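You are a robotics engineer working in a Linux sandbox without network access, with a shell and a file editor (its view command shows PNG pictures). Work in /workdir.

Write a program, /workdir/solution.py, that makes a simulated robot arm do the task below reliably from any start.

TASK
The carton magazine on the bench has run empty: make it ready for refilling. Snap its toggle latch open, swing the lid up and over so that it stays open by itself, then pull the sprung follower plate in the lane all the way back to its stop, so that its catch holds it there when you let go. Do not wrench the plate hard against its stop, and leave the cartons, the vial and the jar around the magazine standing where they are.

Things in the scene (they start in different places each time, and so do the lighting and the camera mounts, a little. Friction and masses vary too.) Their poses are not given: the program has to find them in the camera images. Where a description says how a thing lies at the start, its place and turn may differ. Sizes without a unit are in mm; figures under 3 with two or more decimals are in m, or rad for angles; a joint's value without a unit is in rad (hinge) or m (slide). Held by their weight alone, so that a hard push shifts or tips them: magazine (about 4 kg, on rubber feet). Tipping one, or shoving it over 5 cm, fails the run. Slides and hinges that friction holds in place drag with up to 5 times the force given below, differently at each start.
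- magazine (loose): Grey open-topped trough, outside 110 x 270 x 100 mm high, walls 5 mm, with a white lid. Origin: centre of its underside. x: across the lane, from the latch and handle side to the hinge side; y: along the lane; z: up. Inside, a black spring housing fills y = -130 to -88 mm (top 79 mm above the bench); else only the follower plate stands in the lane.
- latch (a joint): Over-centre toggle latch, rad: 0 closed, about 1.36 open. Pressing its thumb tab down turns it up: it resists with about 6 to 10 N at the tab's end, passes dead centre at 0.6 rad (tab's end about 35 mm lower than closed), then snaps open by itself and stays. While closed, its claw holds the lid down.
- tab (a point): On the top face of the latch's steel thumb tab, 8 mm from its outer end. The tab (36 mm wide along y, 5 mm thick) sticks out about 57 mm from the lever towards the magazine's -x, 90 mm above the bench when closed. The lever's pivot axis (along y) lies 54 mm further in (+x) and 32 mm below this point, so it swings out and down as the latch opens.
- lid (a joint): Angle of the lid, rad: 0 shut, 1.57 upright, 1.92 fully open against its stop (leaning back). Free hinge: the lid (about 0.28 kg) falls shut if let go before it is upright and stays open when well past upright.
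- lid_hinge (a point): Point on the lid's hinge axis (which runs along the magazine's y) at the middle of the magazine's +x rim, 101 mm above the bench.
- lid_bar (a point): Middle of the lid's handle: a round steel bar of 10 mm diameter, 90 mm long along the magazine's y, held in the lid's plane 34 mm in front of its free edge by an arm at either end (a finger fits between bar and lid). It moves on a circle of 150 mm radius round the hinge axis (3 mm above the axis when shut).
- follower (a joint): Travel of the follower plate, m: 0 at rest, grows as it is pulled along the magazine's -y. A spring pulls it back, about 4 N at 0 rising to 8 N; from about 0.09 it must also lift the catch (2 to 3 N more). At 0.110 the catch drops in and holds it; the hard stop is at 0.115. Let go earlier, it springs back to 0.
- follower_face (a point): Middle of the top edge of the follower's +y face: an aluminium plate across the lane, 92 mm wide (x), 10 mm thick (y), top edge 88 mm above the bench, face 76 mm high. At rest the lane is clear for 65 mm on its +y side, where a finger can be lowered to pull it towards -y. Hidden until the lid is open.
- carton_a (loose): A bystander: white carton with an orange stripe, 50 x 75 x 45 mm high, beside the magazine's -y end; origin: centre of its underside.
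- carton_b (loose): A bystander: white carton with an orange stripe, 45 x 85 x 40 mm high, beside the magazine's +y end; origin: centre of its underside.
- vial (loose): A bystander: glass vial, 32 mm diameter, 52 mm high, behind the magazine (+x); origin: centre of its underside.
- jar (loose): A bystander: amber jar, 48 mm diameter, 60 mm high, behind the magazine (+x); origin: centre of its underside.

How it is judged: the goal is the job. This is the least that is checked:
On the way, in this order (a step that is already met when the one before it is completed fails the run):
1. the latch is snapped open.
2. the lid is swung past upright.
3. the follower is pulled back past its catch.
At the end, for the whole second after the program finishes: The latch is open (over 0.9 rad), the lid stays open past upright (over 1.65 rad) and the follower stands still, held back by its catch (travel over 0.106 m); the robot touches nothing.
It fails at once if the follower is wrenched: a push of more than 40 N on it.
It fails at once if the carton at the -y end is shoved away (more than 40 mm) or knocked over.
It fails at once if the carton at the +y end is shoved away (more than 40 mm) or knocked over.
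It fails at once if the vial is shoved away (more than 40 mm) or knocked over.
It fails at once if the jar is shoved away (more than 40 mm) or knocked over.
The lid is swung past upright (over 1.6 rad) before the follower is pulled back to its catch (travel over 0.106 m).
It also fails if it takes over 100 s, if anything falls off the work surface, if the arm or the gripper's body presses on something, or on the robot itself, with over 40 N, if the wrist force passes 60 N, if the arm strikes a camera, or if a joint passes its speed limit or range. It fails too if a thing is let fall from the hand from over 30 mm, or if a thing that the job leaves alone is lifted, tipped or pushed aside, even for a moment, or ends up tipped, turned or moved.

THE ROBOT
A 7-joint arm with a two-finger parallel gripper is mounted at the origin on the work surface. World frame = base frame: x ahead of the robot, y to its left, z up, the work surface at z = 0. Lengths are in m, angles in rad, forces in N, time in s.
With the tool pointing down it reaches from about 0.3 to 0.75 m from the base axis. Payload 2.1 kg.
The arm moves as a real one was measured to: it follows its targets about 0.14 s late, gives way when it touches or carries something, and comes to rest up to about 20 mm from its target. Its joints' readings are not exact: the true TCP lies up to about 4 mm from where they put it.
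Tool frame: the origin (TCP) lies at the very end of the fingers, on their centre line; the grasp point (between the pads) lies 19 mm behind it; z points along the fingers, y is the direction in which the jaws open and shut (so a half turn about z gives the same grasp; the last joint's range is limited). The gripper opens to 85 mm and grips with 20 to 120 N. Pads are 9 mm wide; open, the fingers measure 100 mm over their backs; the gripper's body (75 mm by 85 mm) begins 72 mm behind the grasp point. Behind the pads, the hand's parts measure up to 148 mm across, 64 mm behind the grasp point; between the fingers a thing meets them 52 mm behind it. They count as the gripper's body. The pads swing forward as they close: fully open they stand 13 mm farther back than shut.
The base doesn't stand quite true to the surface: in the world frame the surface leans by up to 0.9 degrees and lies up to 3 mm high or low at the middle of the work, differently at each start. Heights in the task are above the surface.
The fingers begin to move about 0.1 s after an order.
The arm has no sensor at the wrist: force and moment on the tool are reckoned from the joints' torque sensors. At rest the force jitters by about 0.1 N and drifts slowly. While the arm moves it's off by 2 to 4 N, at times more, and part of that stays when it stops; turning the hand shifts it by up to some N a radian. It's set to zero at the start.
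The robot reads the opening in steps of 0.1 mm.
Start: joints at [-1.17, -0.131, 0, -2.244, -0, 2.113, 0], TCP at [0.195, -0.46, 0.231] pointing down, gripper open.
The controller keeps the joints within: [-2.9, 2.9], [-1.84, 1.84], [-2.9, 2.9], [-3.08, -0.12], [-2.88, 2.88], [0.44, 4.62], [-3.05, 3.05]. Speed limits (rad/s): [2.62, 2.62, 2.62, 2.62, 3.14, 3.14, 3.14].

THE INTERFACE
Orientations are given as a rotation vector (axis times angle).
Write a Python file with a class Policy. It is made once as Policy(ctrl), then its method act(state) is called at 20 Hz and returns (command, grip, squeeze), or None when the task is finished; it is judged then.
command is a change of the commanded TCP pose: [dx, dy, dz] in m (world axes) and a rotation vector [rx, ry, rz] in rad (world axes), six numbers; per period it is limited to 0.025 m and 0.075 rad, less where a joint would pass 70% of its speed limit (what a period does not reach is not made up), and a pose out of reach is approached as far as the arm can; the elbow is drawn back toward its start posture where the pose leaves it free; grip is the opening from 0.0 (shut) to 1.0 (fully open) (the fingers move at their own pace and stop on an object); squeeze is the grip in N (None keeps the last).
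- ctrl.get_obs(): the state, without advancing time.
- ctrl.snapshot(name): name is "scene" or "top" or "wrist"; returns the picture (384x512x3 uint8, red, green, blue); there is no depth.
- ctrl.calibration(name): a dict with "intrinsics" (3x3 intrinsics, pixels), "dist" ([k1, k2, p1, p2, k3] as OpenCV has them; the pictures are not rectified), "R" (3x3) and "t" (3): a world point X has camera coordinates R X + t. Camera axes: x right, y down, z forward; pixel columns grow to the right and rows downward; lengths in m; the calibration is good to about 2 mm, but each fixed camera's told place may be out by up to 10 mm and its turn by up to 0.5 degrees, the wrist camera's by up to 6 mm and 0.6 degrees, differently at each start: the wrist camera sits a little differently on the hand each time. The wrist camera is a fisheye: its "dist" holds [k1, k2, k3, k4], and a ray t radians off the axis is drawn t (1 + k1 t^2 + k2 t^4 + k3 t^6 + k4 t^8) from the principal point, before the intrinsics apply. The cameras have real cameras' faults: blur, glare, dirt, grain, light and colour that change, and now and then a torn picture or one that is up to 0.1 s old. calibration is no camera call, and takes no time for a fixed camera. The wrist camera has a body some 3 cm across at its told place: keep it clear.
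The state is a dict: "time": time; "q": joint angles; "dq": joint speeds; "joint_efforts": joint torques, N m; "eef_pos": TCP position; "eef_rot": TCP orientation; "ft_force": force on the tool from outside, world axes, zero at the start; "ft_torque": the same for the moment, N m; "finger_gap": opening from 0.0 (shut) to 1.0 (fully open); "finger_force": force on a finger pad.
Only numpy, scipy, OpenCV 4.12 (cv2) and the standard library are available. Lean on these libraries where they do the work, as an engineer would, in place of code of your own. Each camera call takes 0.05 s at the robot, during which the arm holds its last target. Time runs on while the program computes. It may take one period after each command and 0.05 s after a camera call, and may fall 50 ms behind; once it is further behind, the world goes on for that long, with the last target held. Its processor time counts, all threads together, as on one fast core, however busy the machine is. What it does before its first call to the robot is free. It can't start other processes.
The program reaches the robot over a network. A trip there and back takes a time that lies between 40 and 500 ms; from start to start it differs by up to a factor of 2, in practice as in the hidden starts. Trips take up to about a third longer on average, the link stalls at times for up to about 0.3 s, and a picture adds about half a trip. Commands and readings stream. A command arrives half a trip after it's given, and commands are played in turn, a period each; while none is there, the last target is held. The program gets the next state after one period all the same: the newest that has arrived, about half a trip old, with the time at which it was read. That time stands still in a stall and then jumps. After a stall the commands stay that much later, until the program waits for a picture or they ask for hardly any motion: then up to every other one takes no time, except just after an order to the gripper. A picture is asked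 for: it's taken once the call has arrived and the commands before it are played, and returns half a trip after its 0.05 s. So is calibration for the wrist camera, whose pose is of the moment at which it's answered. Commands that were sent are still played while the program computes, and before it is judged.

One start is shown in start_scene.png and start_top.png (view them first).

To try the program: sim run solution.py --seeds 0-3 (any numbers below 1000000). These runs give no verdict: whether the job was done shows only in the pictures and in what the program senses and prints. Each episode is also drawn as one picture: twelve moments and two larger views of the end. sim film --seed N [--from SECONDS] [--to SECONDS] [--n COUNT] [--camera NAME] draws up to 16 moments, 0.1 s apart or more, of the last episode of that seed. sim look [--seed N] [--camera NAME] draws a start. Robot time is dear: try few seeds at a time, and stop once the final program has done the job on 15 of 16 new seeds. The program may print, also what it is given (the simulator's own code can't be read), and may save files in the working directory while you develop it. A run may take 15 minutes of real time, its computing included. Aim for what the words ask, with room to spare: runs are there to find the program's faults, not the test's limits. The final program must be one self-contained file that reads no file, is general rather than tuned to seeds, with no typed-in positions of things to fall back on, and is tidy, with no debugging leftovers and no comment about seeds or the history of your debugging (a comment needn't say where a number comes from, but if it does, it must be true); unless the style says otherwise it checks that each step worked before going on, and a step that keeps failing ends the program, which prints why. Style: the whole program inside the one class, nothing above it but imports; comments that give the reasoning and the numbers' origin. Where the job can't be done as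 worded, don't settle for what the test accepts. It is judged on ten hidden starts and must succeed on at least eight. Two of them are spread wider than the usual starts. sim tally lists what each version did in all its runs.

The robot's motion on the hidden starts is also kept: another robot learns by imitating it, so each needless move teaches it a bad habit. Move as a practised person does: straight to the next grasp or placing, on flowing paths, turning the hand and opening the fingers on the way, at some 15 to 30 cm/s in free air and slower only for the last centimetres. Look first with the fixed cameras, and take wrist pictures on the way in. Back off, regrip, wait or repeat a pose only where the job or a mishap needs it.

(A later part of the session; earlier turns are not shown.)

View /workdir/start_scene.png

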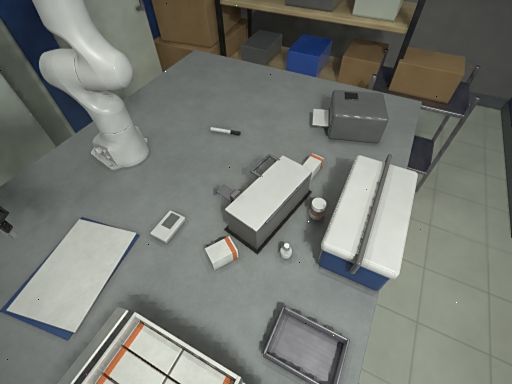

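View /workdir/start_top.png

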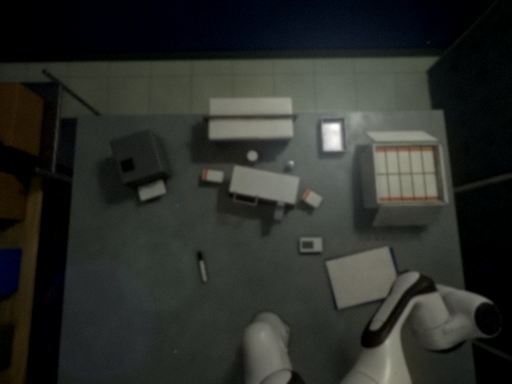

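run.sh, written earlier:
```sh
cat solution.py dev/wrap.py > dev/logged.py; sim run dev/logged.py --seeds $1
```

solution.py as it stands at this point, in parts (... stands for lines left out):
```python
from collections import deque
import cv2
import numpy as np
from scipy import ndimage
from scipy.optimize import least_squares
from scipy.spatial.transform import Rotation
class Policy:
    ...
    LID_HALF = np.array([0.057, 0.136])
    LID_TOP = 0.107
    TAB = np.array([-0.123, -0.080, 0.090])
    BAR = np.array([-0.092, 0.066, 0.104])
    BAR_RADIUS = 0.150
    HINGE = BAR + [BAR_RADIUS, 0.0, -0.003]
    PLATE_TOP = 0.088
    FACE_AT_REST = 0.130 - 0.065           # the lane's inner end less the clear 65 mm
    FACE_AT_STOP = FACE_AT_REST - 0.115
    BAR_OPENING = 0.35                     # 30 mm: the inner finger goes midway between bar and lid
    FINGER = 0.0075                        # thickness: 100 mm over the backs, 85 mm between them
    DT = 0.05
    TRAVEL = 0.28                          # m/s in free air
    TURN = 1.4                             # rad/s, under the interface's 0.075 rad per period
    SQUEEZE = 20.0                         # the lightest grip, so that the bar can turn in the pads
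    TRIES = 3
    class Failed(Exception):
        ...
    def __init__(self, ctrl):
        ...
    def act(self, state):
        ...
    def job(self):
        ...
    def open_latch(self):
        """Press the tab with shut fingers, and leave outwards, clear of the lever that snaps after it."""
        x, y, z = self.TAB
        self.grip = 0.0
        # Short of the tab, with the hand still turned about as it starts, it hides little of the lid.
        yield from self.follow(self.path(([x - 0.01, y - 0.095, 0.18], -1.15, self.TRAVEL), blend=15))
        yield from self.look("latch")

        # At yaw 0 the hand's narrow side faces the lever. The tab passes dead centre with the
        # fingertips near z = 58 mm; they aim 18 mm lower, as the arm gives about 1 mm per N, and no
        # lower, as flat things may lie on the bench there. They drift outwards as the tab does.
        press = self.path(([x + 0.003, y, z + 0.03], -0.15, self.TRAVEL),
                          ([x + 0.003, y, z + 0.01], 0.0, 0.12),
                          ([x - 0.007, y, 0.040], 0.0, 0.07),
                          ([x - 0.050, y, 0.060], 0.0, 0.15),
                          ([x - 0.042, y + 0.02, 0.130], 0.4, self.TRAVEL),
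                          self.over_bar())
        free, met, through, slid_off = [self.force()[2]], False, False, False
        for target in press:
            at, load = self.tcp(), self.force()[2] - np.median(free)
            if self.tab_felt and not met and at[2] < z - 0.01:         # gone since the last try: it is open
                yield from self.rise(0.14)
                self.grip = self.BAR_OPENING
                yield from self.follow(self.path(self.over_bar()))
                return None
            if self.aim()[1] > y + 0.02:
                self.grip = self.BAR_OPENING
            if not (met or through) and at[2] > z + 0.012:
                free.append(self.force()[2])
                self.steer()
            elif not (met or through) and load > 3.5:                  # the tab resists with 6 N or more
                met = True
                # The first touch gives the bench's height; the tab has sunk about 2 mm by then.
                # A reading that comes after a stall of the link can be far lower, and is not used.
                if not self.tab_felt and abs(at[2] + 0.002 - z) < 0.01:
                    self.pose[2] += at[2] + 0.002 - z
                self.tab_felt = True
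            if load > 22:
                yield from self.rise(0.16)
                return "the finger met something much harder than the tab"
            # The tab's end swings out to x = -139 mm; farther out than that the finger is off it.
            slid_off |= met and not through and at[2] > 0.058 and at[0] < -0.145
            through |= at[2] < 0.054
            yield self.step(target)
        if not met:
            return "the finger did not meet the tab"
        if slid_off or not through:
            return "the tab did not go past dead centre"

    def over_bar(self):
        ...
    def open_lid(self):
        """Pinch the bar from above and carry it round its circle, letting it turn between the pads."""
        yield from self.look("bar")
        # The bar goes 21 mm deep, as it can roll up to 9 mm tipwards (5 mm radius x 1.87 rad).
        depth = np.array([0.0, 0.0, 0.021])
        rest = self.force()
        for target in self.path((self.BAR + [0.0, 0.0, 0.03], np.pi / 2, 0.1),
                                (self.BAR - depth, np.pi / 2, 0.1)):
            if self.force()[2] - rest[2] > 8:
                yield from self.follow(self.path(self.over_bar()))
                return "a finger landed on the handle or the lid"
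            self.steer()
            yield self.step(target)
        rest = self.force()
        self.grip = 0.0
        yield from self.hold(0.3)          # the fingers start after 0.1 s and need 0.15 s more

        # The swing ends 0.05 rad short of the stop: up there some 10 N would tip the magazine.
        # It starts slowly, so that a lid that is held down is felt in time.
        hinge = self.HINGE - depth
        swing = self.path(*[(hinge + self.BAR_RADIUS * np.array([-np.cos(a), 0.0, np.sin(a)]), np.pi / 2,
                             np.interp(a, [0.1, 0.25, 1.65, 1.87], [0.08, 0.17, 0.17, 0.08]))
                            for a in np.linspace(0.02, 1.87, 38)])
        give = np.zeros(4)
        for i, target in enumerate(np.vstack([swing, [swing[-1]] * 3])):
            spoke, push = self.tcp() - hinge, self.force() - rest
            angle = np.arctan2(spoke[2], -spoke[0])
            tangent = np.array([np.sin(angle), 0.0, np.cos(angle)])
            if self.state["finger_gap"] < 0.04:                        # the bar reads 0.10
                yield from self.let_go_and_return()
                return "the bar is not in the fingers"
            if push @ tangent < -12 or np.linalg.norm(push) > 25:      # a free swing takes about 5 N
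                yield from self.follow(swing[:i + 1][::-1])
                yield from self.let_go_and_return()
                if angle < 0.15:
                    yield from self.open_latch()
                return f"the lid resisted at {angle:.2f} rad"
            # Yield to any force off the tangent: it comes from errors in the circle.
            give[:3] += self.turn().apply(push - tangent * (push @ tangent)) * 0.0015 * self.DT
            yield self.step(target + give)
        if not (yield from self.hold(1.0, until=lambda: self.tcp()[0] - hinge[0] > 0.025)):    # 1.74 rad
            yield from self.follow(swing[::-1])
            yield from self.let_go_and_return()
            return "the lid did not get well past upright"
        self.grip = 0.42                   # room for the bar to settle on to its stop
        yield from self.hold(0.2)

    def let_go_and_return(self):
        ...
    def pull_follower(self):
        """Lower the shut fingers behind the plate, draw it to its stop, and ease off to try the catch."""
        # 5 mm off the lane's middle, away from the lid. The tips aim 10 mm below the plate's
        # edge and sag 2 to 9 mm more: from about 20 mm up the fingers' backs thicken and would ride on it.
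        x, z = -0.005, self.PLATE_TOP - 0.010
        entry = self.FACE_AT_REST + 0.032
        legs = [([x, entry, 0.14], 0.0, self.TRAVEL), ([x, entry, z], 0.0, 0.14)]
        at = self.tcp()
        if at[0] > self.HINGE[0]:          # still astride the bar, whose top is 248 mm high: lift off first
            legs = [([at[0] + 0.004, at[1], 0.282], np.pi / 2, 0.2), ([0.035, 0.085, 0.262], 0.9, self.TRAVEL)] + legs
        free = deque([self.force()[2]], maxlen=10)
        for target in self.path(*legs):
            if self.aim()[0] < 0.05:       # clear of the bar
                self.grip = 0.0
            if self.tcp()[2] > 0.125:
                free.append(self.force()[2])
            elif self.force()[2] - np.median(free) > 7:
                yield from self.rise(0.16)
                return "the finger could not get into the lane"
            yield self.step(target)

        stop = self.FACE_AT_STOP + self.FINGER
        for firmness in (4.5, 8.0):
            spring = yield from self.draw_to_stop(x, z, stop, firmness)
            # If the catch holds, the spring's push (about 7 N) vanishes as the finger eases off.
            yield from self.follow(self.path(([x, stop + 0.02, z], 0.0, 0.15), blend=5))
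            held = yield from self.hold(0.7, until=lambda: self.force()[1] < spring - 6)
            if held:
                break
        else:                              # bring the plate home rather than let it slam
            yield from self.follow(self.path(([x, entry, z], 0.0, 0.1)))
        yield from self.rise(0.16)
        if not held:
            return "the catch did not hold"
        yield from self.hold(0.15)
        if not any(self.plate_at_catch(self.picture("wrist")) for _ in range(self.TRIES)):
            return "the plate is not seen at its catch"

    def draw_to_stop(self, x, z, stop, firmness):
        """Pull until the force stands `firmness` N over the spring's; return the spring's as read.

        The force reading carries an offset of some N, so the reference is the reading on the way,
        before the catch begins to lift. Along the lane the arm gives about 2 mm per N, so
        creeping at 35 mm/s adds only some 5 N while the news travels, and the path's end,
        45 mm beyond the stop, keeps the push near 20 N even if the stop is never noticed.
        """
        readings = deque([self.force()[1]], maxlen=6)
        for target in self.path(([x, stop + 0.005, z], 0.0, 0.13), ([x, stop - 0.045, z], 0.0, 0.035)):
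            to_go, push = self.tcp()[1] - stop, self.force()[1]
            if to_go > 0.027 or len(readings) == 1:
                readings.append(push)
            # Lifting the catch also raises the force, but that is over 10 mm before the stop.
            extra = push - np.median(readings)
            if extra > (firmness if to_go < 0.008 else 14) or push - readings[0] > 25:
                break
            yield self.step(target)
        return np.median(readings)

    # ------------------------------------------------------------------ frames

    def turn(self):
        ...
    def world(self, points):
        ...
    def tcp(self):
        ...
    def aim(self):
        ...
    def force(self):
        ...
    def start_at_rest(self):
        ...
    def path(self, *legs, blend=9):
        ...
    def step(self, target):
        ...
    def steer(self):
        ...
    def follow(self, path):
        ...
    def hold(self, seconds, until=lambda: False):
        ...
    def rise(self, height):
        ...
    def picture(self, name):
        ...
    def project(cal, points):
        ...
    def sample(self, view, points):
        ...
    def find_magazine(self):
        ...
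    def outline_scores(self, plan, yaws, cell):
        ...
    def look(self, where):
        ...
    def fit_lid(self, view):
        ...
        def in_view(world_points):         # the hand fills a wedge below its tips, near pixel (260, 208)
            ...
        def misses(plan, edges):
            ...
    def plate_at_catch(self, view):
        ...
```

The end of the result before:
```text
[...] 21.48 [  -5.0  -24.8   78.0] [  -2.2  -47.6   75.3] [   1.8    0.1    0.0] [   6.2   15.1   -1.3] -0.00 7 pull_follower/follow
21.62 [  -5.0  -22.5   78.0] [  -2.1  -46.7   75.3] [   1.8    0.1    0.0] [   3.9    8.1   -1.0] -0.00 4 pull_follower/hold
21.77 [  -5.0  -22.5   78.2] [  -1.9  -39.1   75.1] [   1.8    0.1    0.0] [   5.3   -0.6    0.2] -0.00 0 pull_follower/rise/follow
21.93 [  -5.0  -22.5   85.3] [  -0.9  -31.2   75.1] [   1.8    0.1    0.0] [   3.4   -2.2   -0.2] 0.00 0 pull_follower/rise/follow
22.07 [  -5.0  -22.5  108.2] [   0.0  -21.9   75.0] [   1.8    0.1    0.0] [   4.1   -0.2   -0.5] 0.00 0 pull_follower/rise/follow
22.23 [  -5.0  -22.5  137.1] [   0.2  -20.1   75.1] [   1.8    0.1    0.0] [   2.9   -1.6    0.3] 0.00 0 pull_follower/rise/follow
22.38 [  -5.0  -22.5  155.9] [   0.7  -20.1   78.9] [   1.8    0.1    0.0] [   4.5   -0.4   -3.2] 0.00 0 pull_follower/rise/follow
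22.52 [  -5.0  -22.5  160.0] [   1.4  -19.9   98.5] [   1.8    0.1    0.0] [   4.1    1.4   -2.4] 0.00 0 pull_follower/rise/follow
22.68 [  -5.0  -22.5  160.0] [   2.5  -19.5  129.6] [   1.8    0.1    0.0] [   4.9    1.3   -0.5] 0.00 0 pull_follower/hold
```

```bash
cd /workdir; cat > dev/stop.py <<'E'
import glob,pickle,sys,numpy as np
from scipy.spatial.transform import Rotation as Ro
for f in sorted(glob.glob('/workdir/data/r*.pkl'))[-int(sys.argv[1]):]:
    log,_=pickle.load(open(f,'rb')); pose=log[-1][3]; L=Ro.from_euler('z',-pose[3]).apply; o=[]
    for l in log:
        p=L(l[0]['eef_pos']-pose[:3])*1e3
        if l[5].startswith('pull') and p[2]<85 and p[1]<-22: o.append('%.1f:%.0f'%(-p[1],L(l[0]['ft_force'])[1]))
    print(f[-10:-4],' '.join(o[-46:]))
E
python dev/stop.py 9
```

```text
676718 38.0:7 39.3:8 40.5:9 41.6:9 41.8:10 41.8:10 41.9:10 41.9:11 41.9:11 42.0:12 42.0:13 42.0:13 42.1:14 42.1:14 42.1:14 42.1:14 42.1:14 42.1:14 42.1:14 42.1:15 42.1:15 42.1:15 42.1:15 42.0:14 42.0:14 41.9:13 41.8:11 41.7:10 41.6:9 41.6:8 41.4:7 40.8:6 39.7:5 37.9:5 35.7:-0 35.3:-2 35.4:-1 35.2:-1 34.9:-2 34.3:-3 33.4:-3 32.3:-3 29.8:-2 27.3:-2 24.8:-2 22.6:-2
705597 22.4:11 24.1:11 25.2:11 26.5:9 28.0:10 29.6:11 31.8:11 33.7:11 35.2:10 37.2:10 38.7:10 41.1:10 42.9:15 43.0:12 43.0:13 43.0:14 43.1:14 43.1:15 43.1:16 43.1:15 42.9:13 42.8:11 42.4:9 41.1:6 39.0:5 37.2:4 37.2:4 37.2:4 29.2:-1 26.3:-0 23.7:-0 22.5:0
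717352 23.3:9 24.5:6 25.6:8 27.4:7 28.5:8 28.5:8 32.5:8 34.6:8 36.0:7 36.9:7 38.0:8 38.9:8 40.4:7 41.8:11 41.9:10 42.0:11 42.0:12 42.0:13 42.1:13 42.1:13 41.9:12 41.7:9 41.4:6 40.5:5 38.2:4 35.2:-2 32.4:-3 29.7:-3 27.4:-4 25.4:-3 24.0:-2 22.6:-2 22.1:-2
717357 23.1:9 24.6:10 26.0:10 27.5:11 28.6:10 30.9:11 32.5:10 34.6:10 35.8:9 38.3:10 39.8:11 41.9:10 42.4:13 42.5:13 42.5:14 42.5:14 42.6:15 42.6:16 42.6:17 42.7:17 42.9:17 43.6:16 44.6:15 45.2:14 45.0:10 44.7:8 43.7:6 41.5:6 38.1:0 35.4:-1 33.3:-1 30.6:-0 27.5:-1 25.6:-1 23.7:-0 22.8:-1 22.5:-1 22.5:-1 22.5:-1 22.5:-0 22.4:-1 22.2:-1 22.0:0
717502 22.1:10 23.1:10 23.8:10 24.5:11 25.5:10 26.8:11 29.1:9 31.4:9 33.6:9 35.8:9 37.5:9 39.4:9 41.8:10 42.6:14 42.4:11 42.5:12 42.5:13 42.5:14 42.6:14 42.6:15 42.7:15 42.7:16 42.6:15 42.4:13 42.2:11 42.0:7 41.7:6 40.0:5 37.8:5 34.6:-1 32.0:-2 29.1:-1 29.1:-1 29.1:-1 29.1:-1
717550 22.7:10 24.6:10 25.5:10 27.3:10 28.9:9 30.3:9 32.3:10 33.5:10 33.5:10 37.5:9 39.6:9 41.1:9 41.8:10 41.9:11 41.9:11 42.0:12 42.1:13 42.1:14 42.1:15 42.2:16 42.2:17 42.2:17 42.3:17 42.8:16 43.3:15 43.7:13 43.4:9 43.0:7 42.1:7 40.2:6 36.7:-0 34.0:-2 31.9:-2 29.5:-1 27.2:-0 24.5:-0 23.5:-0
729539 38.3:1 41.1:2 43.0:1 44.0:2 45.4:3 46.3:3 47.1:3 48.5:3 49.6:3 51.2:3 52.8:7 53.4:4 54.3:2 56.2:2 58.0:2 60.2:4 61.9:2 64.5:3 66.4:3 68.7:2 70.1:2 72.1:2 73.5:2 75.4:2 77.0:2 78.6:3 79.9:2 81.3:2 82.5:2 83.4:2 84.0:2 84.2:2 84.3:2 84.3:2 84.0:0 82.8:-1 80.9:-1 77.9:-3 71.2:-3 65.9:-4 57.2:-2 50.3:-0 40.1:-1 33.3:1 26.6:1 22.1:1
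760364 
766697 25.8:10 27.3:9 28.3:10 28.5:9 27.9:8 26.3:7 23.7:6 22.7:11 23.7:10 25.5:10 27.9:9 29.8:9 31.9:9 34.0:9 35.9:9 37.4:9 39.4:11 40.6:17 40.3:12 40.6:15 40.5:14 40.7:16 40.7:16 40.8:17 40.8:17 40.9:18 40.9:18 41.0:19 41.1:17 41.9:18 43.2:17 44.4:17 45.8:17 46.9:16 47.6:15 47.3:12 47.0:9 46.7:8 44.7:7 42.1:6 39.1:-1 37.6:-1 34.6:-1 31.2:-2 26.9:-0 24.3:1
```

```bash
cd /workdir; python - <<'E'
s=open('solution.py').read()
def rep(a,b):
    global s
    assert s.count(a)==1,a
    s=s.replace(a,b)
a=s.index("        The force reading carries"); b=s.index("                break\n            yield self.step(target)\n        return np.median")
s=s[:a]+'''        The force reading carries an offset of some N, so the reference is the reading on the way,
        before the catch begins to lift. The magazine slides at about 16 N, so the push must stay
        under that. Along the lane the arm gives about 2 mm per N: the fingers reach the stop
        when the target is some 20 mm beyond it, and creeping at 18 mm/s from just before
        there adds only about 3 N while the news travels.
        """
        readings = deque([self.force()[1]], maxlen=6)
        for target in self.path(([x, stop + 0.005, z], 0.0, 0.13), ([x, stop - 0.015, z], 0.0, 0.05),
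                                ([x, stop - 0.045, z], 0.0, 0.018)):
            to_go, push = self.tcp()[1] - stop, self.force()[1]
            if to_go > 0.027:
                readings.append(push)
            # Lifting the catch also adds up to 4 N, but that is over 10 mm before the stop.
            if push - np.median(readings) > (firmness if to_go < 0.006 else 8 if to_go < 0.027 else 15):
'''+s[b:]
rep("(4.5, 8.0)","(3.5, 6.0)")
open('solution.py','w').write(s)
E
sh dev/run.sh 10-13; python dev/summ.py 4; python dev/stop.py 4
```

View /workdir/pics/a.png

```text
seed 10: ran (19.52 s, 0.26 s of it while the program computed)
  peaks (forces smoothed over 0.04 s; joint_speed as a share of its limit): {'wrist_N': 11.33, 'joint_speed': 0.47}
  printed:
    Done: latch open, lid open, follower held by its catch.
    /workdir/data/r921774565.pkl
    [540.   30.    0.   26.2] {'latch': array([537.1,  19.2,   0. ,  12.1]), 'bar': array([543.2,  27.4,   1.3,  20.1])} 1.3244609062573187
seed 11: ran (19.82 s, 0.28 s of it while the program computed)
  peaks (forces smoothed over 0.04 s; joint_speed as a share of its limit): {'wrist_N': 12.87, 'joint_speed': 0.47}
  printed:
    Done: latch open, lid open, follower held by its catch.
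    /workdir/data/r921774618.pkl
    [ 538.   -90.     0.  -261.8] {'latch': array([ 550.2,  -88.5,    0. , -307.6]), 'bar': array([ 545.5,  -77.7,    0.3, -302.4])} 0.34697080651802104
seed 12: ran (19.94 s, 0.24 s of it while the program computed)
  peaks (forces smoothed over 0.04 s; joint_speed as a share of its limit): {'wrist_N': 13.61, 'joint_speed': 0.46}
  printed:
    Done: latch open, lid open, follower held by its catch.
    /workdir/data/r921774616.pkl
    [506.  198.    0.  366.5] {'latch': array([503.3, 201.9,   0. , 369.7]), 'bar': array([505.4, 196.8,   0.6, 367.6])} 0.6370521277190289
seed 13: ran (20.29 s, 0.27 s of it while the program computed)
  peaks (forces smoothed over 0.04 s; joint_speed as a share of its limit): {'wrist_N': 13.65, 'joint_speed': 0.46}
  printed:
    Done: latch open, lid open, follower held by its catch.
    /workdir/data/r921774734.pkl
    [ 610.   -28.     0.  -130.9] {'latch': array([ 613.4,  -30.1,    0. , -150.5]), 'bar': array([ 602.8,  -29.6,    3.4, -135.8])} 3.449163203860878
seed 10 drawn, picture: /workdir/pics/film_23_10.png
seed 11 drawn, picture: /workdir/pics/film_23_11.png
seed 12 drawn, picture: /workdir/pics/film_23_12.png
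seed 13 drawn, picture: /workdir/pics/film_23_13.png
4 run
774565 tab [-128.9  -83.4   86.2] 8.3N low [-150.6  -85.7   41.4] | bar pass x -93.4 grasp [-92.1  66.5  80.8] dF [-3.7 -1.   3.4] swing max 8.0 end [100.   67.3 226.4] | stop [  1.8 -43.7  73.6] Fz 0.2
774616 tab [-126.7  -81.    85. ] 7.7N low [-146.8  -82.4   42.4] | bar pass x -93.3 grasp [-92.8  67.1  81.3] dF [-4.8 -0.7  5.4] swing max 8.9 end [ 99.1  70.9 228.9] | stop [  0.3 -39.3  75.7] Fz 1.4
774618 tab [-121.1  -83.2   88. ] 12.0N low [-143.   -88.    42.3] | bar pass x -93.5 grasp [-90.7  66.6  81.9] dF [ 0.9  1.5 -1.3] swing max 7.7 end [100.   68.4 229.2] | stop [  0.3 -43.   72.5] Fz 1.0
774734 tab [-116.8  -79.7   88. ] 12.3N low [-142.3  -81.7   36.9] | bar pass x -93.0 grasp [-93.8  66.2  80.9] dF [-5.1 -0.8  3.2] swing max 8.8 end [100.6  68.8 225.8] | stop [  1.6 -43.6  73.5] Fz 1.3
774565 25.0:9 27.1:8 28.8:8 31.3:8 33.5:7 35.6:7 37.2:7 39.0:7 40.7:8 42.0:8 43.0:8 43.7:11 43.6:9 43.6:10 43.7:10 43.7:10 43.7:11 43.7:11 43.6:10 43.5:8 43.2:6 42.3:6 39.6:4 36.6:-2 33.9:-3 31.1:-2 28.8:-2 27.1:-3 25.4:-2 24.2:-2 23.7:-3 23.6:-3 23.6:-3 23.6:-3 23.6:-2 23.5:-2 23.4:-1
774616 23.8:9 26.5:9 29.0:9 30.9:9 33.8:9 35.8:9 37.6:9 39.1:10 39.1:11 39.1:11 39.1:11 39.2:12 39.2:12 39.2:12 39.2:13 39.3:13 39.3:14 39.3:14 39.3:14 39.2:13 39.0:11 38.8:8 38.1:6 36.7:6 33.7:4 31.4:-1 28.3:-1 26.5:-1 24.8:-0 23.8:-1 23.2:-1 23.0:-1 23.0:-1 23.0:-1 23.0:-2 23.0:-1 23.0:-0 23.0:-0 22.9:-1
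774618 24.9:11 27.0:10 28.4:9 31.4:9 33.2:9 34.6:9 36.9:10 39.1:10 40.6:10 41.4:10 42.8:12 42.7:11 42.8:11 42.8:12 42.8:12 42.9:13 42.9:13 42.9:13 42.9:13 43.0:14 43.0:14 42.9:14 42.9:13 42.6:10 42.4:9 41.3:7 39.5:6 35.9:1 32.7:-1 30.5:-2 29.3:-2 26.0:-1 25.1:-1 23.2:-1 22.6:-1 22.2:-1 22.2:-2 22.2:-1 22.2:-1 22.0:1
774734 30.4:9 32.4:9 35.0:8 37.1:8 39.0:8 40.6:8 41.5:9 43.0:9 43.4:10 43.2:8 43.4:10 43.3:10 43.4:10 43.4:10 43.4:11 43.4:11 43.5:12 43.5:12 43.5:13 43.5:13 43.6:13 43.6:13 43.6:14 43.6:14 43.6:13 43.4:12 43.2:10 42.9:8 41.9:7 40.0:5 36.0:-1 34.1:-1 32.1:-2 29.8:-2 27.5:-2 25.6:-2 24.0:-2 22.7:-2 22.4:-2 22.4:-3 22.4:-2 22.5:-2 22.5:-3 22.5:-1 22.5:-1 22.5:-1
```

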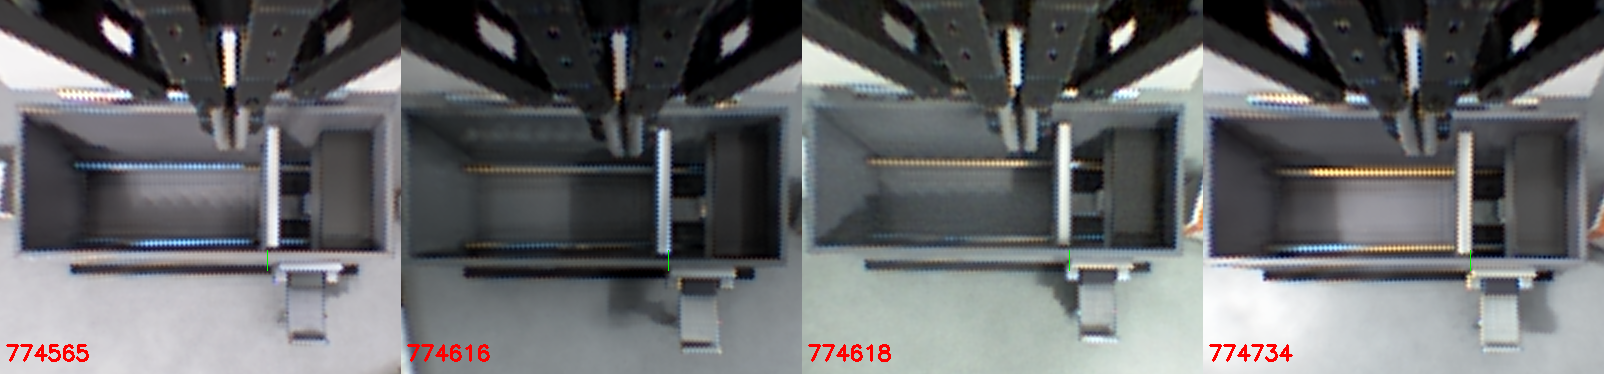

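View /workdir/pics/film_23_12.png

```bash
cd /workdir; sed -i 's/x + 0.003, y, z/x + 0.005, y, z/' solution.py; sed -n 1,235p solution.py
```

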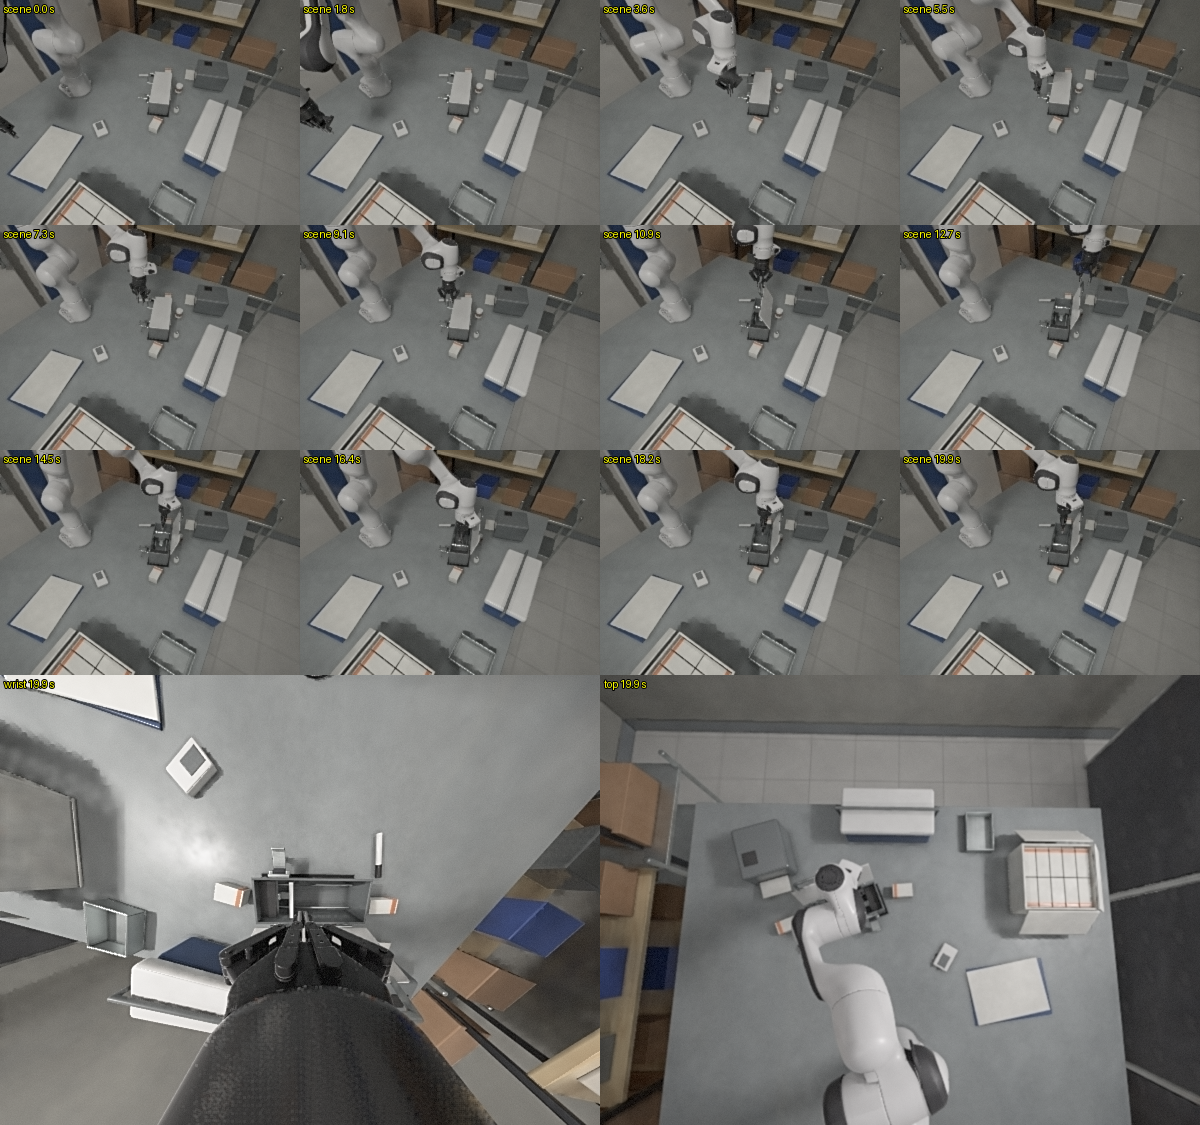

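```text
from collections import deque

import cv2
import numpy as np
from scipy import ndimage
from scipy.optimize import least_squares
from scipy.spatial.transform import Rotation


class Policy:
    """Opens the carton magazine: presses the latch, swings the lid over, pulls the follower back.

    Everything is placed from the white lid's outline: roughly by the fixed cameras, then by a
    wrist picture on the way to the latch and another on the way to the handle. The hand points
    straight down throughout. Points are in the magazine's frame (m) unless called "world";
    a hand yaw of 0 has the jaws along the lane and the wrist camera on the latch side.
    The job is a generator that yields one command per period.
    """

    # Heights and the 150 mm radius are the task's. The lid's size and the places of tab and bar
    # in plan were measured in pictures rectified to their plane.
    LID_HALF = np.array([0.057, 0.136])
    LID_TOP = 0.107
    TAB = np.array([-0.123, -0.080, 0.090])
    BAR = np.array([-0.092, 0.066, 0.104])
    BAR_RADIUS = 0.150
    HINGE = BAR + [BAR_RADIUS, 0.0, -0.003]
    PLATE_TOP = 0.088
    FACE_AT_REST = 0.130 - 0.065           # the lane's inner end less the clear 65 mm
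    FACE_AT_STOP = FACE_AT_REST - 0.115
    BAR_OPENING = 0.35                     # 30 mm: the inner finger goes midway between bar and lid
    FINGER = 0.0075                        # thickness: 100 mm over the backs, 85 mm between them

    DT = 0.05
    TRAVEL = 0.28                          # m/s in free air
    TURN = 1.4                             # rad/s, under the interface's 0.075 rad per period
    SQUEEZE = 20.0                         # the lightest grip, so that the bar can turn in the pads
    TRIES = 3

    class Failed(Exception):
        """The job cannot go on."""

    def __init__(self, ctrl):
        self.ctrl = ctrl
        self.grip = 1.0
        self.looks = {}                    # latest wrist measurement from each of the two look poses
        self.tab_felt = False
        self.script = self.job()

    def act(self, state):
        self.state = state
        try:
            return next(self.script), self.grip, self.SQUEEZE
        except StopIteration:
            print("Done: latch open, lid open, follower held by its catch.")
        except self.Failed as why:
            print("Stopped:", why)
        return None

    # ------------------------------------------------------------------ the job

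    def job(self):
        self.start_at_rest()
        self.rough = self.find_magazine()
        self.pose = self.rough.copy()
        for step in (self.open_latch, self.open_lid, self.pull_follower):
            # A step returns None, or what went wrong once it has brought the hand clear.
            for _ in range(self.TRIES):
                fault = yield from step()
                if fault is None:
                    break
                print(f"{step.__name__}: {fault}")
            else:
                raise self.Failed(f"{step.__name__} failed {self.TRIES} times, lastly: {fault}")

    def open_latch(self):
        """Press the tab with shut fingers, and leave outwards, clear of the lever that snaps after it."""
        x, y, z = self.TAB
        self.grip = 0.0
        # Short of the tab, with the hand still turned about as it starts, it hides little of the lid.
        yield from self.follow(self.path(([x - 0.01, y - 0.095, 0.18], -1.15, self.TRAVEL), blend=15))
        yield from self.look("latch")

        # At yaw 0 the hand's narrow side faces the lever. The tab passes dead centre with the
        # fingertips near z = 58 mm; they aim 18 mm lower, as the arm gives about 1 mm per N, and no
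        # lower, as flat things may lie on the bench there. They drift outwards as the tab does.
        press = self.path(([x + 0.005, y, z + 0.03], -0.15, self.TRAVEL),
                          ([x + 0.005, y, z + 0.01], 0.0, 0.12),
                          ([x - 0.007, y, 0.040], 0.0, 0.07),
                          ([x - 0.050, y, 0.060], 0.0, 0.15),
                          ([x - 0.042, y + 0.02, 0.130], 0.4, self.TRAVEL),
                          self.over_bar())
        free, met, through, slid_off = [self.force()[2]], False, False, False
        for target in press:
            at, load = self.tcp(), self.force()[2] - np.median(free)
            if self.tab_felt and not met and at[2] < z - 0.01:         # gone since the last try: it is open
                yield from self.rise(0.14)
                self.grip = self.BAR_OPENING
                yield from self.follow(self.path(self.over_bar()))
                return None
            if self.aim()[1] > y + 0.02:
                self.grip = self.BAR_OPENING
            if not (met or through) and at[2] > z + 0.012:
                free.append(self.force()[2])
                self.steer()
            elif not (met or through) and load > 3.5:                  # the tab resists with 6 N or more
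                met = True
                # The first touch gives the bench's height; the tab has sunk about 2 mm by then.
                # A reading that comes after a stall of the link can be far lower, and is not used.
                if not self.tab_felt and abs(at[2] + 0.002 - z) < 0.01:
                    self.pose[2] += at[2] + 0.002 - z
                self.tab_felt = True
            if load > 22:
                yield from self.rise(0.16)
                return "the finger met something much harder than the tab"
            # The tab's end swings out to x = -139 mm; farther out than that the finger is off it.
            slid_off |= met and not through and at[2] > 0.058 and at[0] < -0.145
            through |= at[2] < 0.054
            yield self.step(target)
        if not met:
            return "the finger did not meet the tab"
        if slid_off or not through:
            return "the tab did not go past dead centre"

    def over_bar(self):
        """The leg to the pose 4 cm over the handle, jaws across it and the camera over the lid's middle."""
        return self.BAR + [0.0, 0.0, 0.04], np.pi / 2, self.TRAVEL

    def open_lid(self):
        """Pinch the bar from above and carry it round its circle, letting it turn between the pads."""
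        yield from self.look("bar")
        # The bar goes 21 mm deep, as it can roll up to 9 mm tipwards (5 mm radius x 1.87 rad).
        depth = np.array([0.0, 0.0, 0.021])
        rest = self.force()
        for target in self.path((self.BAR + [0.0, 0.0, 0.03], np.pi / 2, 0.1),
                                (self.BAR - depth, np.pi / 2, 0.1)):
            if self.force()[2] - rest[2] > 8:
                yield from self.follow(self.path(self.over_bar()))
                return "a finger landed on the handle or the lid"
            self.steer()
            yield self.step(target)
        rest = self.force()
        self.grip = 0.0
        yield from self.hold(0.3)          # the fingers start after 0.1 s and need 0.15 s more

        # The swing ends 0.05 rad short of the stop: up there some 10 N would tip the magazine.
        # It starts slowly, so that a lid that is held down is felt in time.
        hinge = self.HINGE - depth
        swing = self.path(*[(hinge + self.BAR_RADIUS * np.array([-np.cos(a), 0.0, np.sin(a)]), np.pi / 2,
                             np.interp(a, [0.1, 0.25, 1.65, 1.87], [0.08, 0.17, 0.17, 0.08]))
                            for a in np.linspace(0.02, 1.87, 38)])
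        give = np.zeros(4)
        for i, target in enumerate(np.vstack([swing, [swing[-1]] * 3])):
            spoke, push = self.tcp() - hinge, self.force() - rest
            angle = np.arctan2(spoke[2], -spoke[0])
            tangent = np.array([np.sin(angle), 0.0, np.cos(angle)])
            if self.state["finger_gap"] < 0.04:                        # the bar reads 0.10
                yield from self.let_go_and_return()
                return "the bar is not in the fingers"
            if push @ tangent < -12 or np.linalg.norm(push) > 25:      # a free swing takes about 5 N
                yield from self.follow(swing[:i + 1][::-1])
                yield from self.let_go_and_return()
                if angle < 0.15:
                    yield from self.open_latch()
                return f"the lid resisted at {angle:.2f} rad"
            # Yield to any force off the tangent: it comes from errors in the circle.
            give[:3] += self.turn().apply(push - tangent * (push @ tangent)) * 0.0015 * self.DT
            yield self.step(target + give)
        if not (yield from self.hold(1.0, until=lambda: self.tcp()[0] - hinge[0] > 0.025)):    # 1.74 rad
            yield from self.follow(swing[::-1])
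            yield from self.let_go_and_return()
            return "the lid did not get well past upright"
        self.grip = 0.42                   # room for the bar to settle on to its stop
        yield from self.hold(0.2)

    def let_go_and_return(self):
        self.grip = self.BAR_OPENING
        yield from self.hold(0.3)
        yield from self.rise(self.tcp()[2] + 0.06)
        yield from self.follow(self.path(self.over_bar()))

    def pull_follower(self):
        """Lower the shut fingers behind the plate, draw it to its stop, and ease off to try the catch."""
        # 5 mm off the lane's middle, away from the lid. The tips aim 10 mm below the plate's
        # edge and sag 2 to 9 mm more: from about 20 mm up the fingers' backs thicken and would ride on it.
        x, z = -0.005, self.PLATE_TOP - 0.010
        entry = self.FACE_AT_REST + 0.032
        legs = [([x, entry, 0.14], 0.0, self.TRAVEL), ([x, entry, z], 0.0, 0.14)]
        at = self.tcp()
        if at[0] > self.HINGE[0]:          # still astride the bar, whose top is 248 mm high: lift off first
            legs = [([at[0] + 0.004, at[1], 0.282], np.pi / 2, 0.2), ([0.035, 0.085, 0.262], 0.9, self.TRAVEL)] + legs
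        free = deque([self.force()[2]], maxlen=10)
        for target in self.path(*legs):
            if self.aim()[0] < 0.05:       # clear of the bar
                self.grip = 0.0
            if self.tcp()[2] > 0.125:
                free.append(self.force()[2])
            elif self.force()[2] - np.median(free) > 7:
                yield from self.rise(0.16)
                return "the finger could not get into the lane"
            yield self.step(target)

        stop = self.FACE_AT_STOP + self.FINGER
        for firmness in (3.5, 6.0):
            spring = yield from self.draw_to_stop(x, z, stop, firmness)
            # If the catch holds, the spring's push (about 7 N) vanishes as the finger eases off.
            yield from self.follow(self.path(([x, stop + 0.02, z], 0.0, 0.15), blend=5))
            held = yield from self.hold(0.7, until=lambda: self.force()[1] < spring - 6)
            if held:
                break
        else:                              # bring the plate home rather than let it slam
            yield from self.follow(self.path(([x, entry, z], 0.0, 0.1)))
        yield from self.rise(0.16)
        if not held:
            return "the catch did not hold"
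        yield from self.hold(0.15)
        if not any(self.plate_at_catch(self.picture("wrist")) for _ in range(self.TRIES)):
            return "the plate is not seen at its catch"

    def draw_to_stop(self, x, z, stop, firmness):
        """Pull until the force stands `firmness` N over the spring's; return the spring's as read.

        The force reading carries an offset of some N, so the reference is the reading on the way,
        before the catch begins to lift. The magazine slides at about 16 N, so the push must stay
        under that. Along the lane the arm gives about 2 mm per N: the fingers reach the stop
        when the target is some 20 mm beyond it, and creeping at 18 mm/s from just before
        there adds only about 3 N while the news travels.
        """
        readings = deque([self.force()[1]], maxlen=6)
        for target in self.path(([x, stop + 0.005, z], 0.0, 0.13), ([x, stop - 0.015, z], 0.0, 0.05),
                                ([x, stop - 0.045, z], 0.0, 0.018)):
            to_go, push = self.tcp()[1] - stop, self.force()[1]
            if to_go > 0.027:
                readings.append(push)
            # Lifting the catch also adds up to 4 N, but that is over 10 mm before the stop.
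```

```bash
cd /workdir; python - <<'E'
s=open('solution.py').read()
def rep(a,b):
    global s
    assert s.count(a)==1,a
    s=s.replace(a,b)
rep('''    # Heights and the 150 mm radius are the task's. The lid's size and the places of tab and bar
    # in plan were measured in pictures rectified to their plane.''','''    # The lid's size and the places of tab and bar in plan were measured in pictures rectified to
    # their plane. The other sizes are from the task's description.''')
rep("    LID_TOP = 0.107\n","    LID_TOP = 0.107                        # taken to be as far above the bar's height as the hinge is below\n")
rep("self.hold(0.7, until","self.hold(1.2, until")
open('solution.py','w').write(s)
E
cat > dev/ends.py <<'E'
import sys,glob,cv2,numpy as np,os
t=[]
for s in range(int(sys.argv[1]),int(sys.argv[2])+1):
    im=cv2.imread(max(glob.glob(f'pics/film_*_{s}.png'),key=os.path.getmtime))
    a=cv2.resize(im[825:1025,170:450],None,fx=1.6,fy=1.6,interpolation=cv2.INTER_CUBIC)
    b=[cv2.resize(im[y+55:y+175,x+100:x+240],(187,160),interpolation=cv2.INTER_CUBIC) for y,x in((0,0),(450,900))]
    a=np.hstack([a,np.vstack(b)]); cv2.putText(a,str(s),(5,25),0,.8,(0,0,255),2); t.append(a)
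while len(t)%3:t.append(t[0]*0)
cv2.imwrite('pics/a.png',np.vstack([np.hstack(t[i:i+3]) for i in range(0,len(t),3)]))
E
sim run solution.py --seeds 100-107 | grep -v drawn; python dev/ends.py 100 107
```

View /workdir/pics/a.png

```text
seed 100: ran (19.16 s, 0.23 s of it while the program computed)
  peaks (forces smoothed over 0.04 s; joint_speed as a share of its limit): {'wrist_N': 12.81, 'joint_speed': 0.47}
  printed:
    Done: latch open, lid open, follower held by its catch.
seed 101: ran (20.63 s, 0.25 s of it while the program computed)
  peaks (forces smoothed over 0.04 s; joint_speed as a share of its limit): {'wrist_N': 14.12, 'joint_speed': 0.45}
  printed:
    Done: latch open, lid open, follower held by its catch.
seed 102: ran (19.91 s, 0.26 s of it while the program computed)
  peaks (forces smoothed over 0.04 s; joint_speed as a share of its limit): {'wrist_N': 12.7, 'joint_speed': 0.48}
  printed:
    Done: latch open, lid open, follower held by its catch.
seed 103: ran (20.27 s, 0.22 s of it while the program computed)
  peaks (forces smoothed over 0.04 s; joint_speed as a share of its limit): {'wrist_N': 13.57, 'joint_speed': 0.45}
  printed:
    Done: latch open, lid open, follower held by its catch.
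seed 104: ran (19.62 s, 0.26 s of it while the program computed)
  peaks (forces smoothed over 0.04 s; joint_speed as a share of its limit): {'wrist_N': 11.42, 'joint_speed': 0.48}
  printed:
    Done: latch open, lid open, follower held by its catch.
seed 105: ran (20.1 s, 0.17 s of it while the program computed)
  peaks (forces smoothed over 0.04 s; joint_speed as a share of its limit): {'wrist_N': 14.29, 'joint_speed': 0.47}
  printed:
    Done: latch open, lid open, follower held by its catch.
seed 106: ran (19.66 s, 0.28 s of it while the program computed)
  peaks (forces smoothed over 0.04 s; joint_speed as a share of its limit): {'wrist_N': 14.34, 'joint_speed': 0.44}
  printed:
    Done: latch open, lid open, follower held by its catch.
seed 107: ran (19.02 s, 0.2 s of it while the program computed)
  peaks (forces smoothed over 0.04 s; joint_speed as a share of its limit): {'wrist_N': 12.54, 'joint_speed': 0.48}
  printed:
    Done: latch open, lid open, follower held by its catch.
8 run
```

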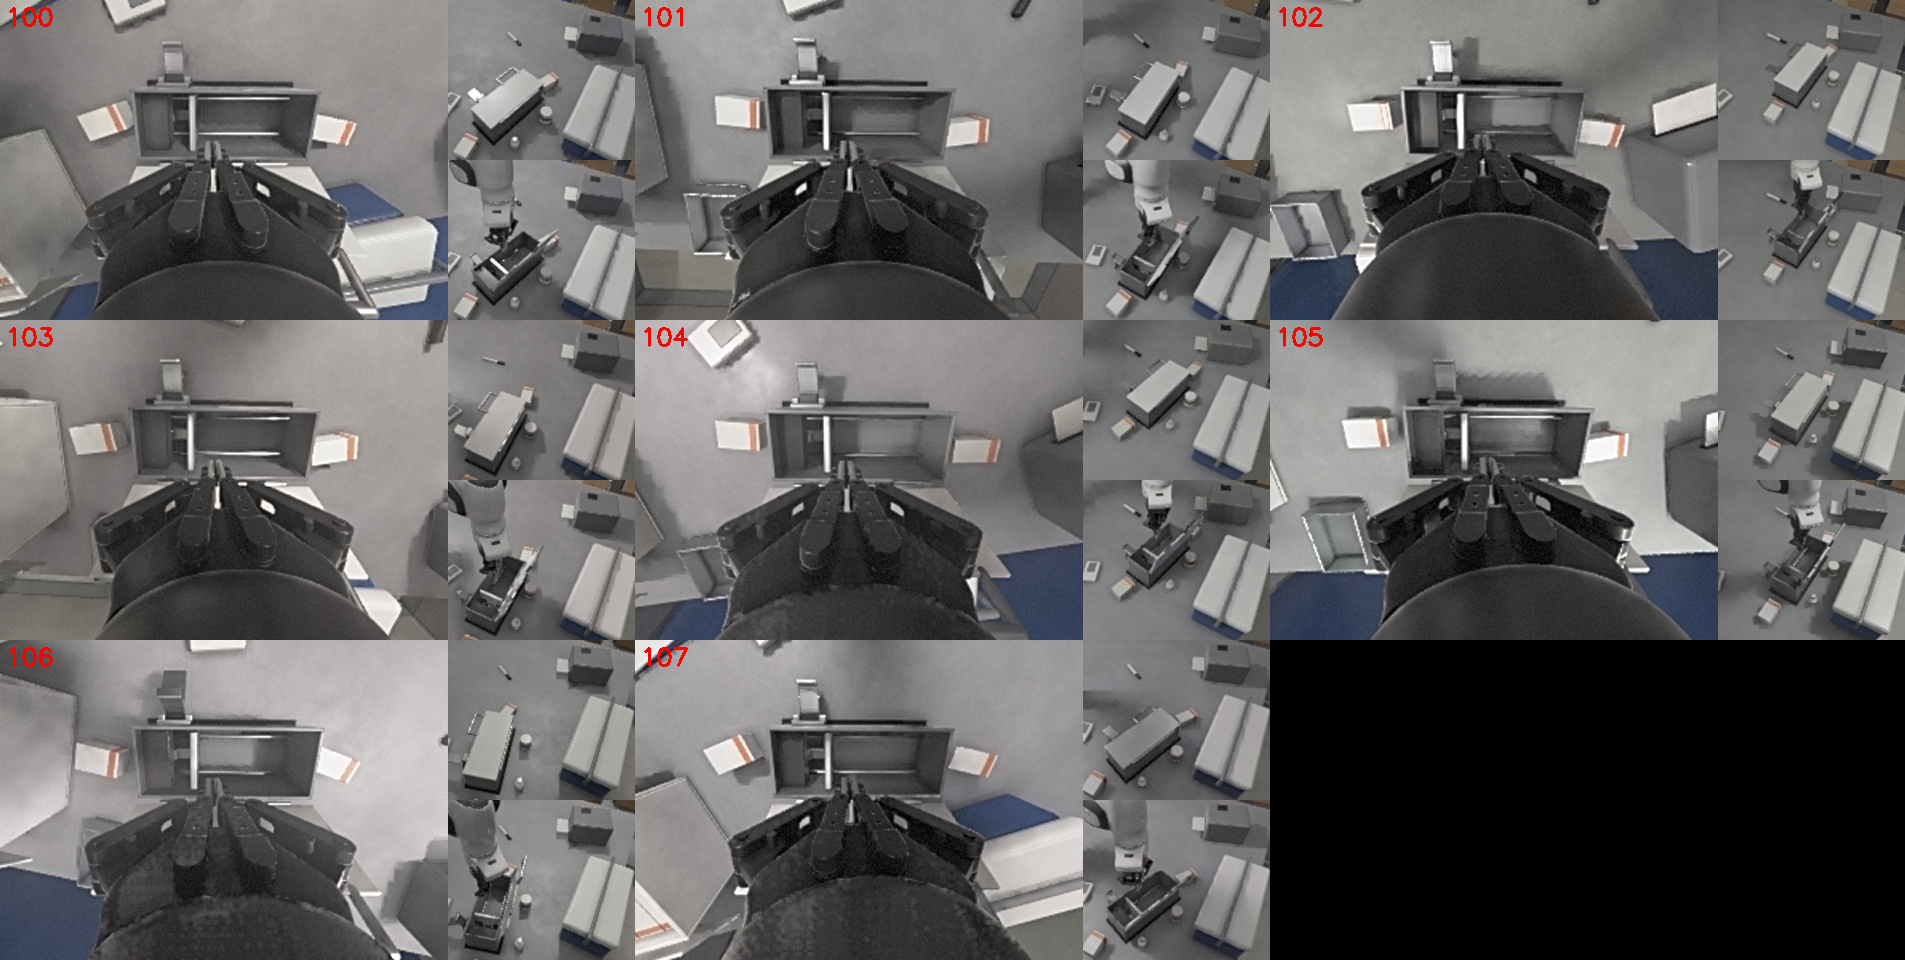

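```bash
cd /workdir; sim run solution.py --seeds 108-115 | grep -v drawn; python dev/ends.py 108 115; sim tally | tail -30
```

View /workdir/pics/a.png

```text
seed 108: ran (19.43 s, 0.32 s of it while the program computed)
  peaks (forces smoothed over 0.04 s; joint_speed as a share of its limit): {'wrist_N': 12.13, 'joint_speed': 0.48}
  printed:
    Done: latch open, lid open, follower held by its catch.
seed 109: ran (19.52 s, 0.32 s of it while the program computed)
  peaks (forces smoothed over 0.04 s; joint_speed as a share of its limit): {'wrist_N': 13.56, 'joint_speed': 0.48}
  printed:
    Done: latch open, lid open, follower held by its catch.
seed 110: ran (19.38 s, 0.32 s of it while the program computed)
  peaks (forces smoothed over 0.04 s; joint_speed as a share of its limit): {'wrist_N': 11.51, 'joint_speed': 0.45}
  printed:
    Done: latch open, lid open, follower held by its catch.
seed 111: ran (19.46 s, 0.2 s of it while the program computed)
  peaks (forces smoothed over 0.04 s; joint_speed as a share of its limit): {'wrist_N': 13.83, 'joint_speed': 0.47}
  printed:
    Done: latch open, lid open, follower held by its catch.
seed 112: ran (19.71 s, 0.28 s of it while the program computed)
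  peaks (forces smoothed over 0.04 s; joint_speed as a share of its limit): {'wrist_N': 12.42, 'joint_speed': 0.47}
  printed:
    Done: latch open, lid open, follower held by its catch.
seed 113: ran (19.6 s, 0.28 s of it while the program computed)
  peaks (forces smoothed over 0.04 s; joint_speed as a share of its limit): {'wrist_N': 12.98, 'joint_speed': 0.44}
  printed:
    Done: latch open, lid open, follower held by its catch.
seed 114: ran (19.82 s, 0.4 s of it while the program computed)
  peaks (forces smoothed over 0.04 s; joint_speed as a share of its limit): {'wrist_N': 11.57, 'joint_speed': 0.45}
  printed:
    Done: latch open, lid open, follower held by its catch.
seed 115: ran (18.72 s, 0.28 s of it while the program computed)
  peaks (forces smoothed over 0.04 s; joint_speed as a share of its limit): {'wrist_N': 10.23, 'joint_speed': 0.45}
  printed:
    Done: latch open, lid open, follower held by its catch.
8 run
version 1, dev/grab.py: 8 runs, on seeds 0-7; peak wrist force 0 N, highest fall 0 mm, largest shift of a thing to be left alone 0 mm
version 2, dev/ex1.py: 1 runs, on seeds 3; peak wrist force 9 N, highest fall 0 mm, largest shift of a thing to be left alone 0 mm
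version 3, dev/logged.py: 1 runs, on seeds 1; peak wrist force 8 N, highest fall 0 mm, largest shift of a thing to be left alone 0 mm
version 4, dev/logged.py: 1 runs, on seeds 0; peak wrist force 17 N, highest fall 0 mm, largest shift of a thing to be left alone 0 mm
version 5, dev/logged.py: 1 runs, on seeds 2; peak wrist force 14 N, highest fall 0 mm, largest shift of a thing to be left alone 0 mm
version 6, dev/logged.py: 4 runs, on seeds 4-7; peak wrist force 16 N, highest fall 0 mm, largest shift of a thing to be left alone 0 mm
version 7, dev/faults.py: 1 runs, on seeds 8; peak wrist force 29 N, highest fall 0 mm, largest shift of a thing to be left alone 0 mm
version 8, dev/faults.py: 1 runs, on seeds 8; peak wrist force 24 N, highest fall 0 mm, largest shift of a thing to be left alone 0 mm
version 9, dev/faults.py: 1 runs, on seeds 8; peak wrist force 17 N, highest fall 0 mm, largest shift of a thing to be left alone 0 mm
version 10, dev/logged.py: 4 runs, on seeds 10-13; peak wrist force 14 N, highest fall 0 mm, largest shift of a thing to be left alone 0 mm
version 11, solution.py as it stands: 16 runs, on seeds 100-115; peak wrist force 14 N, highest fall 0 mm, largest shift of a thing to be left alone 0 mm
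```

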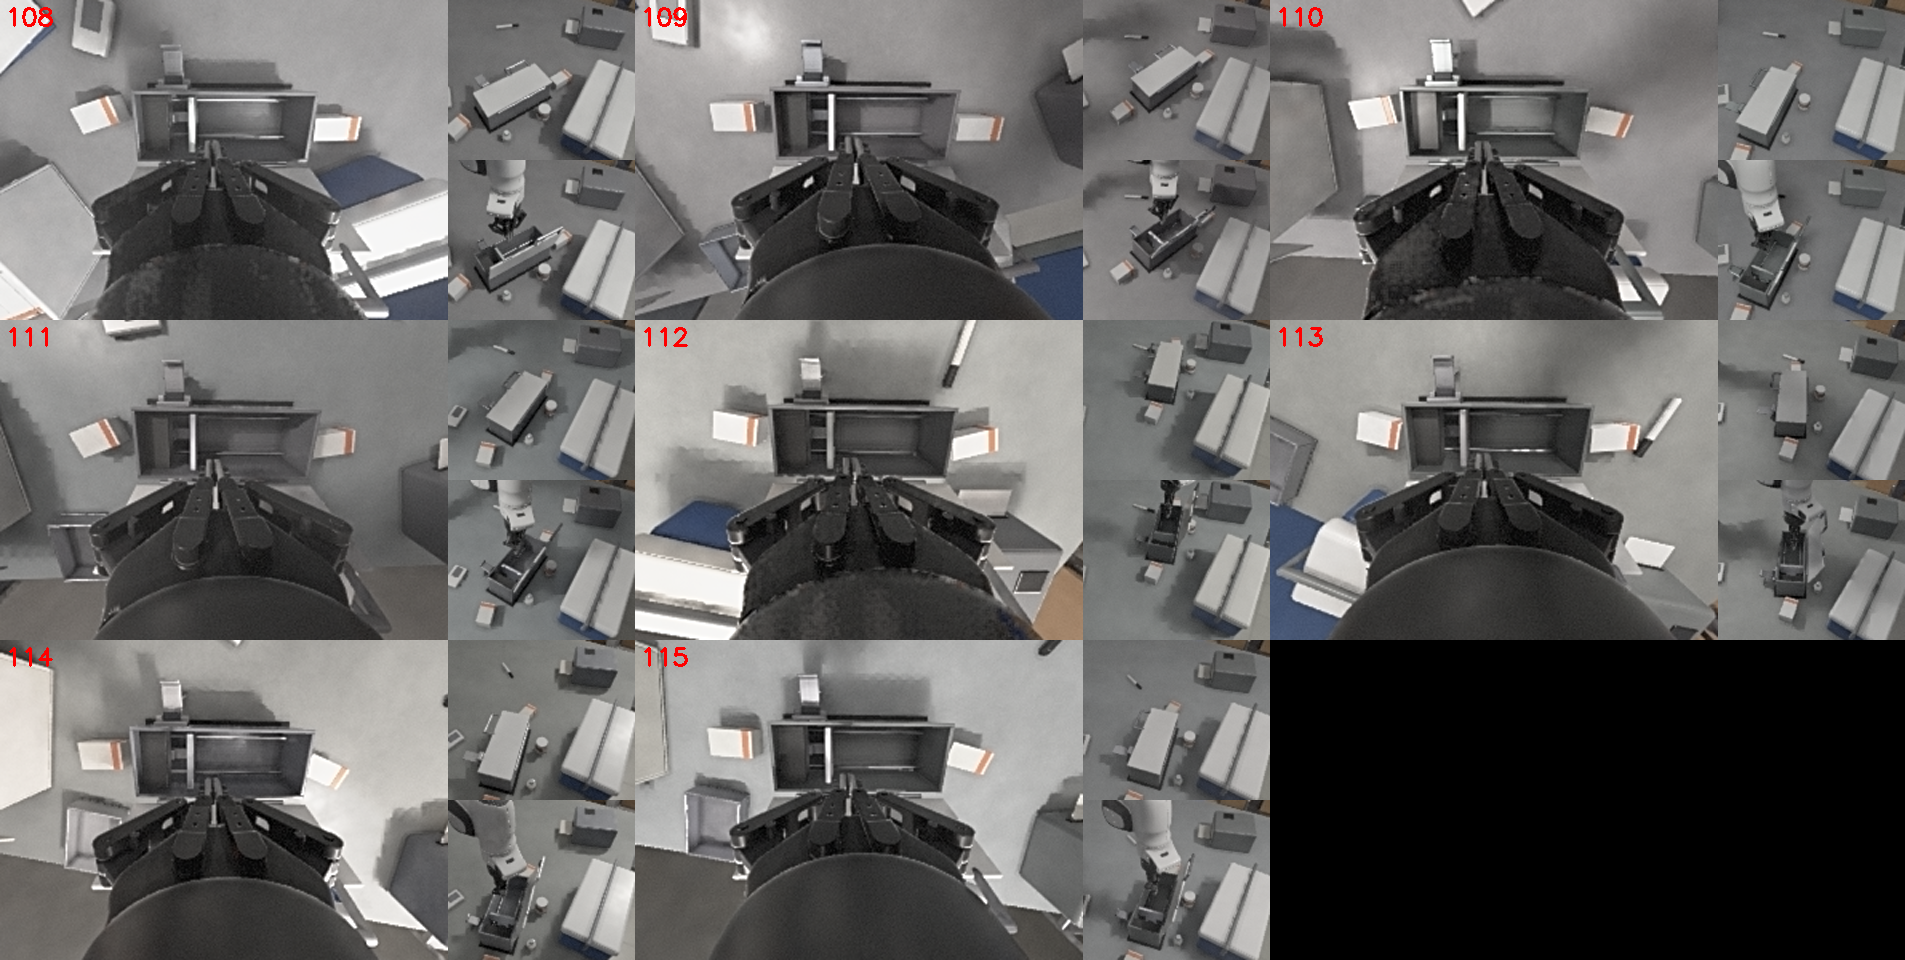

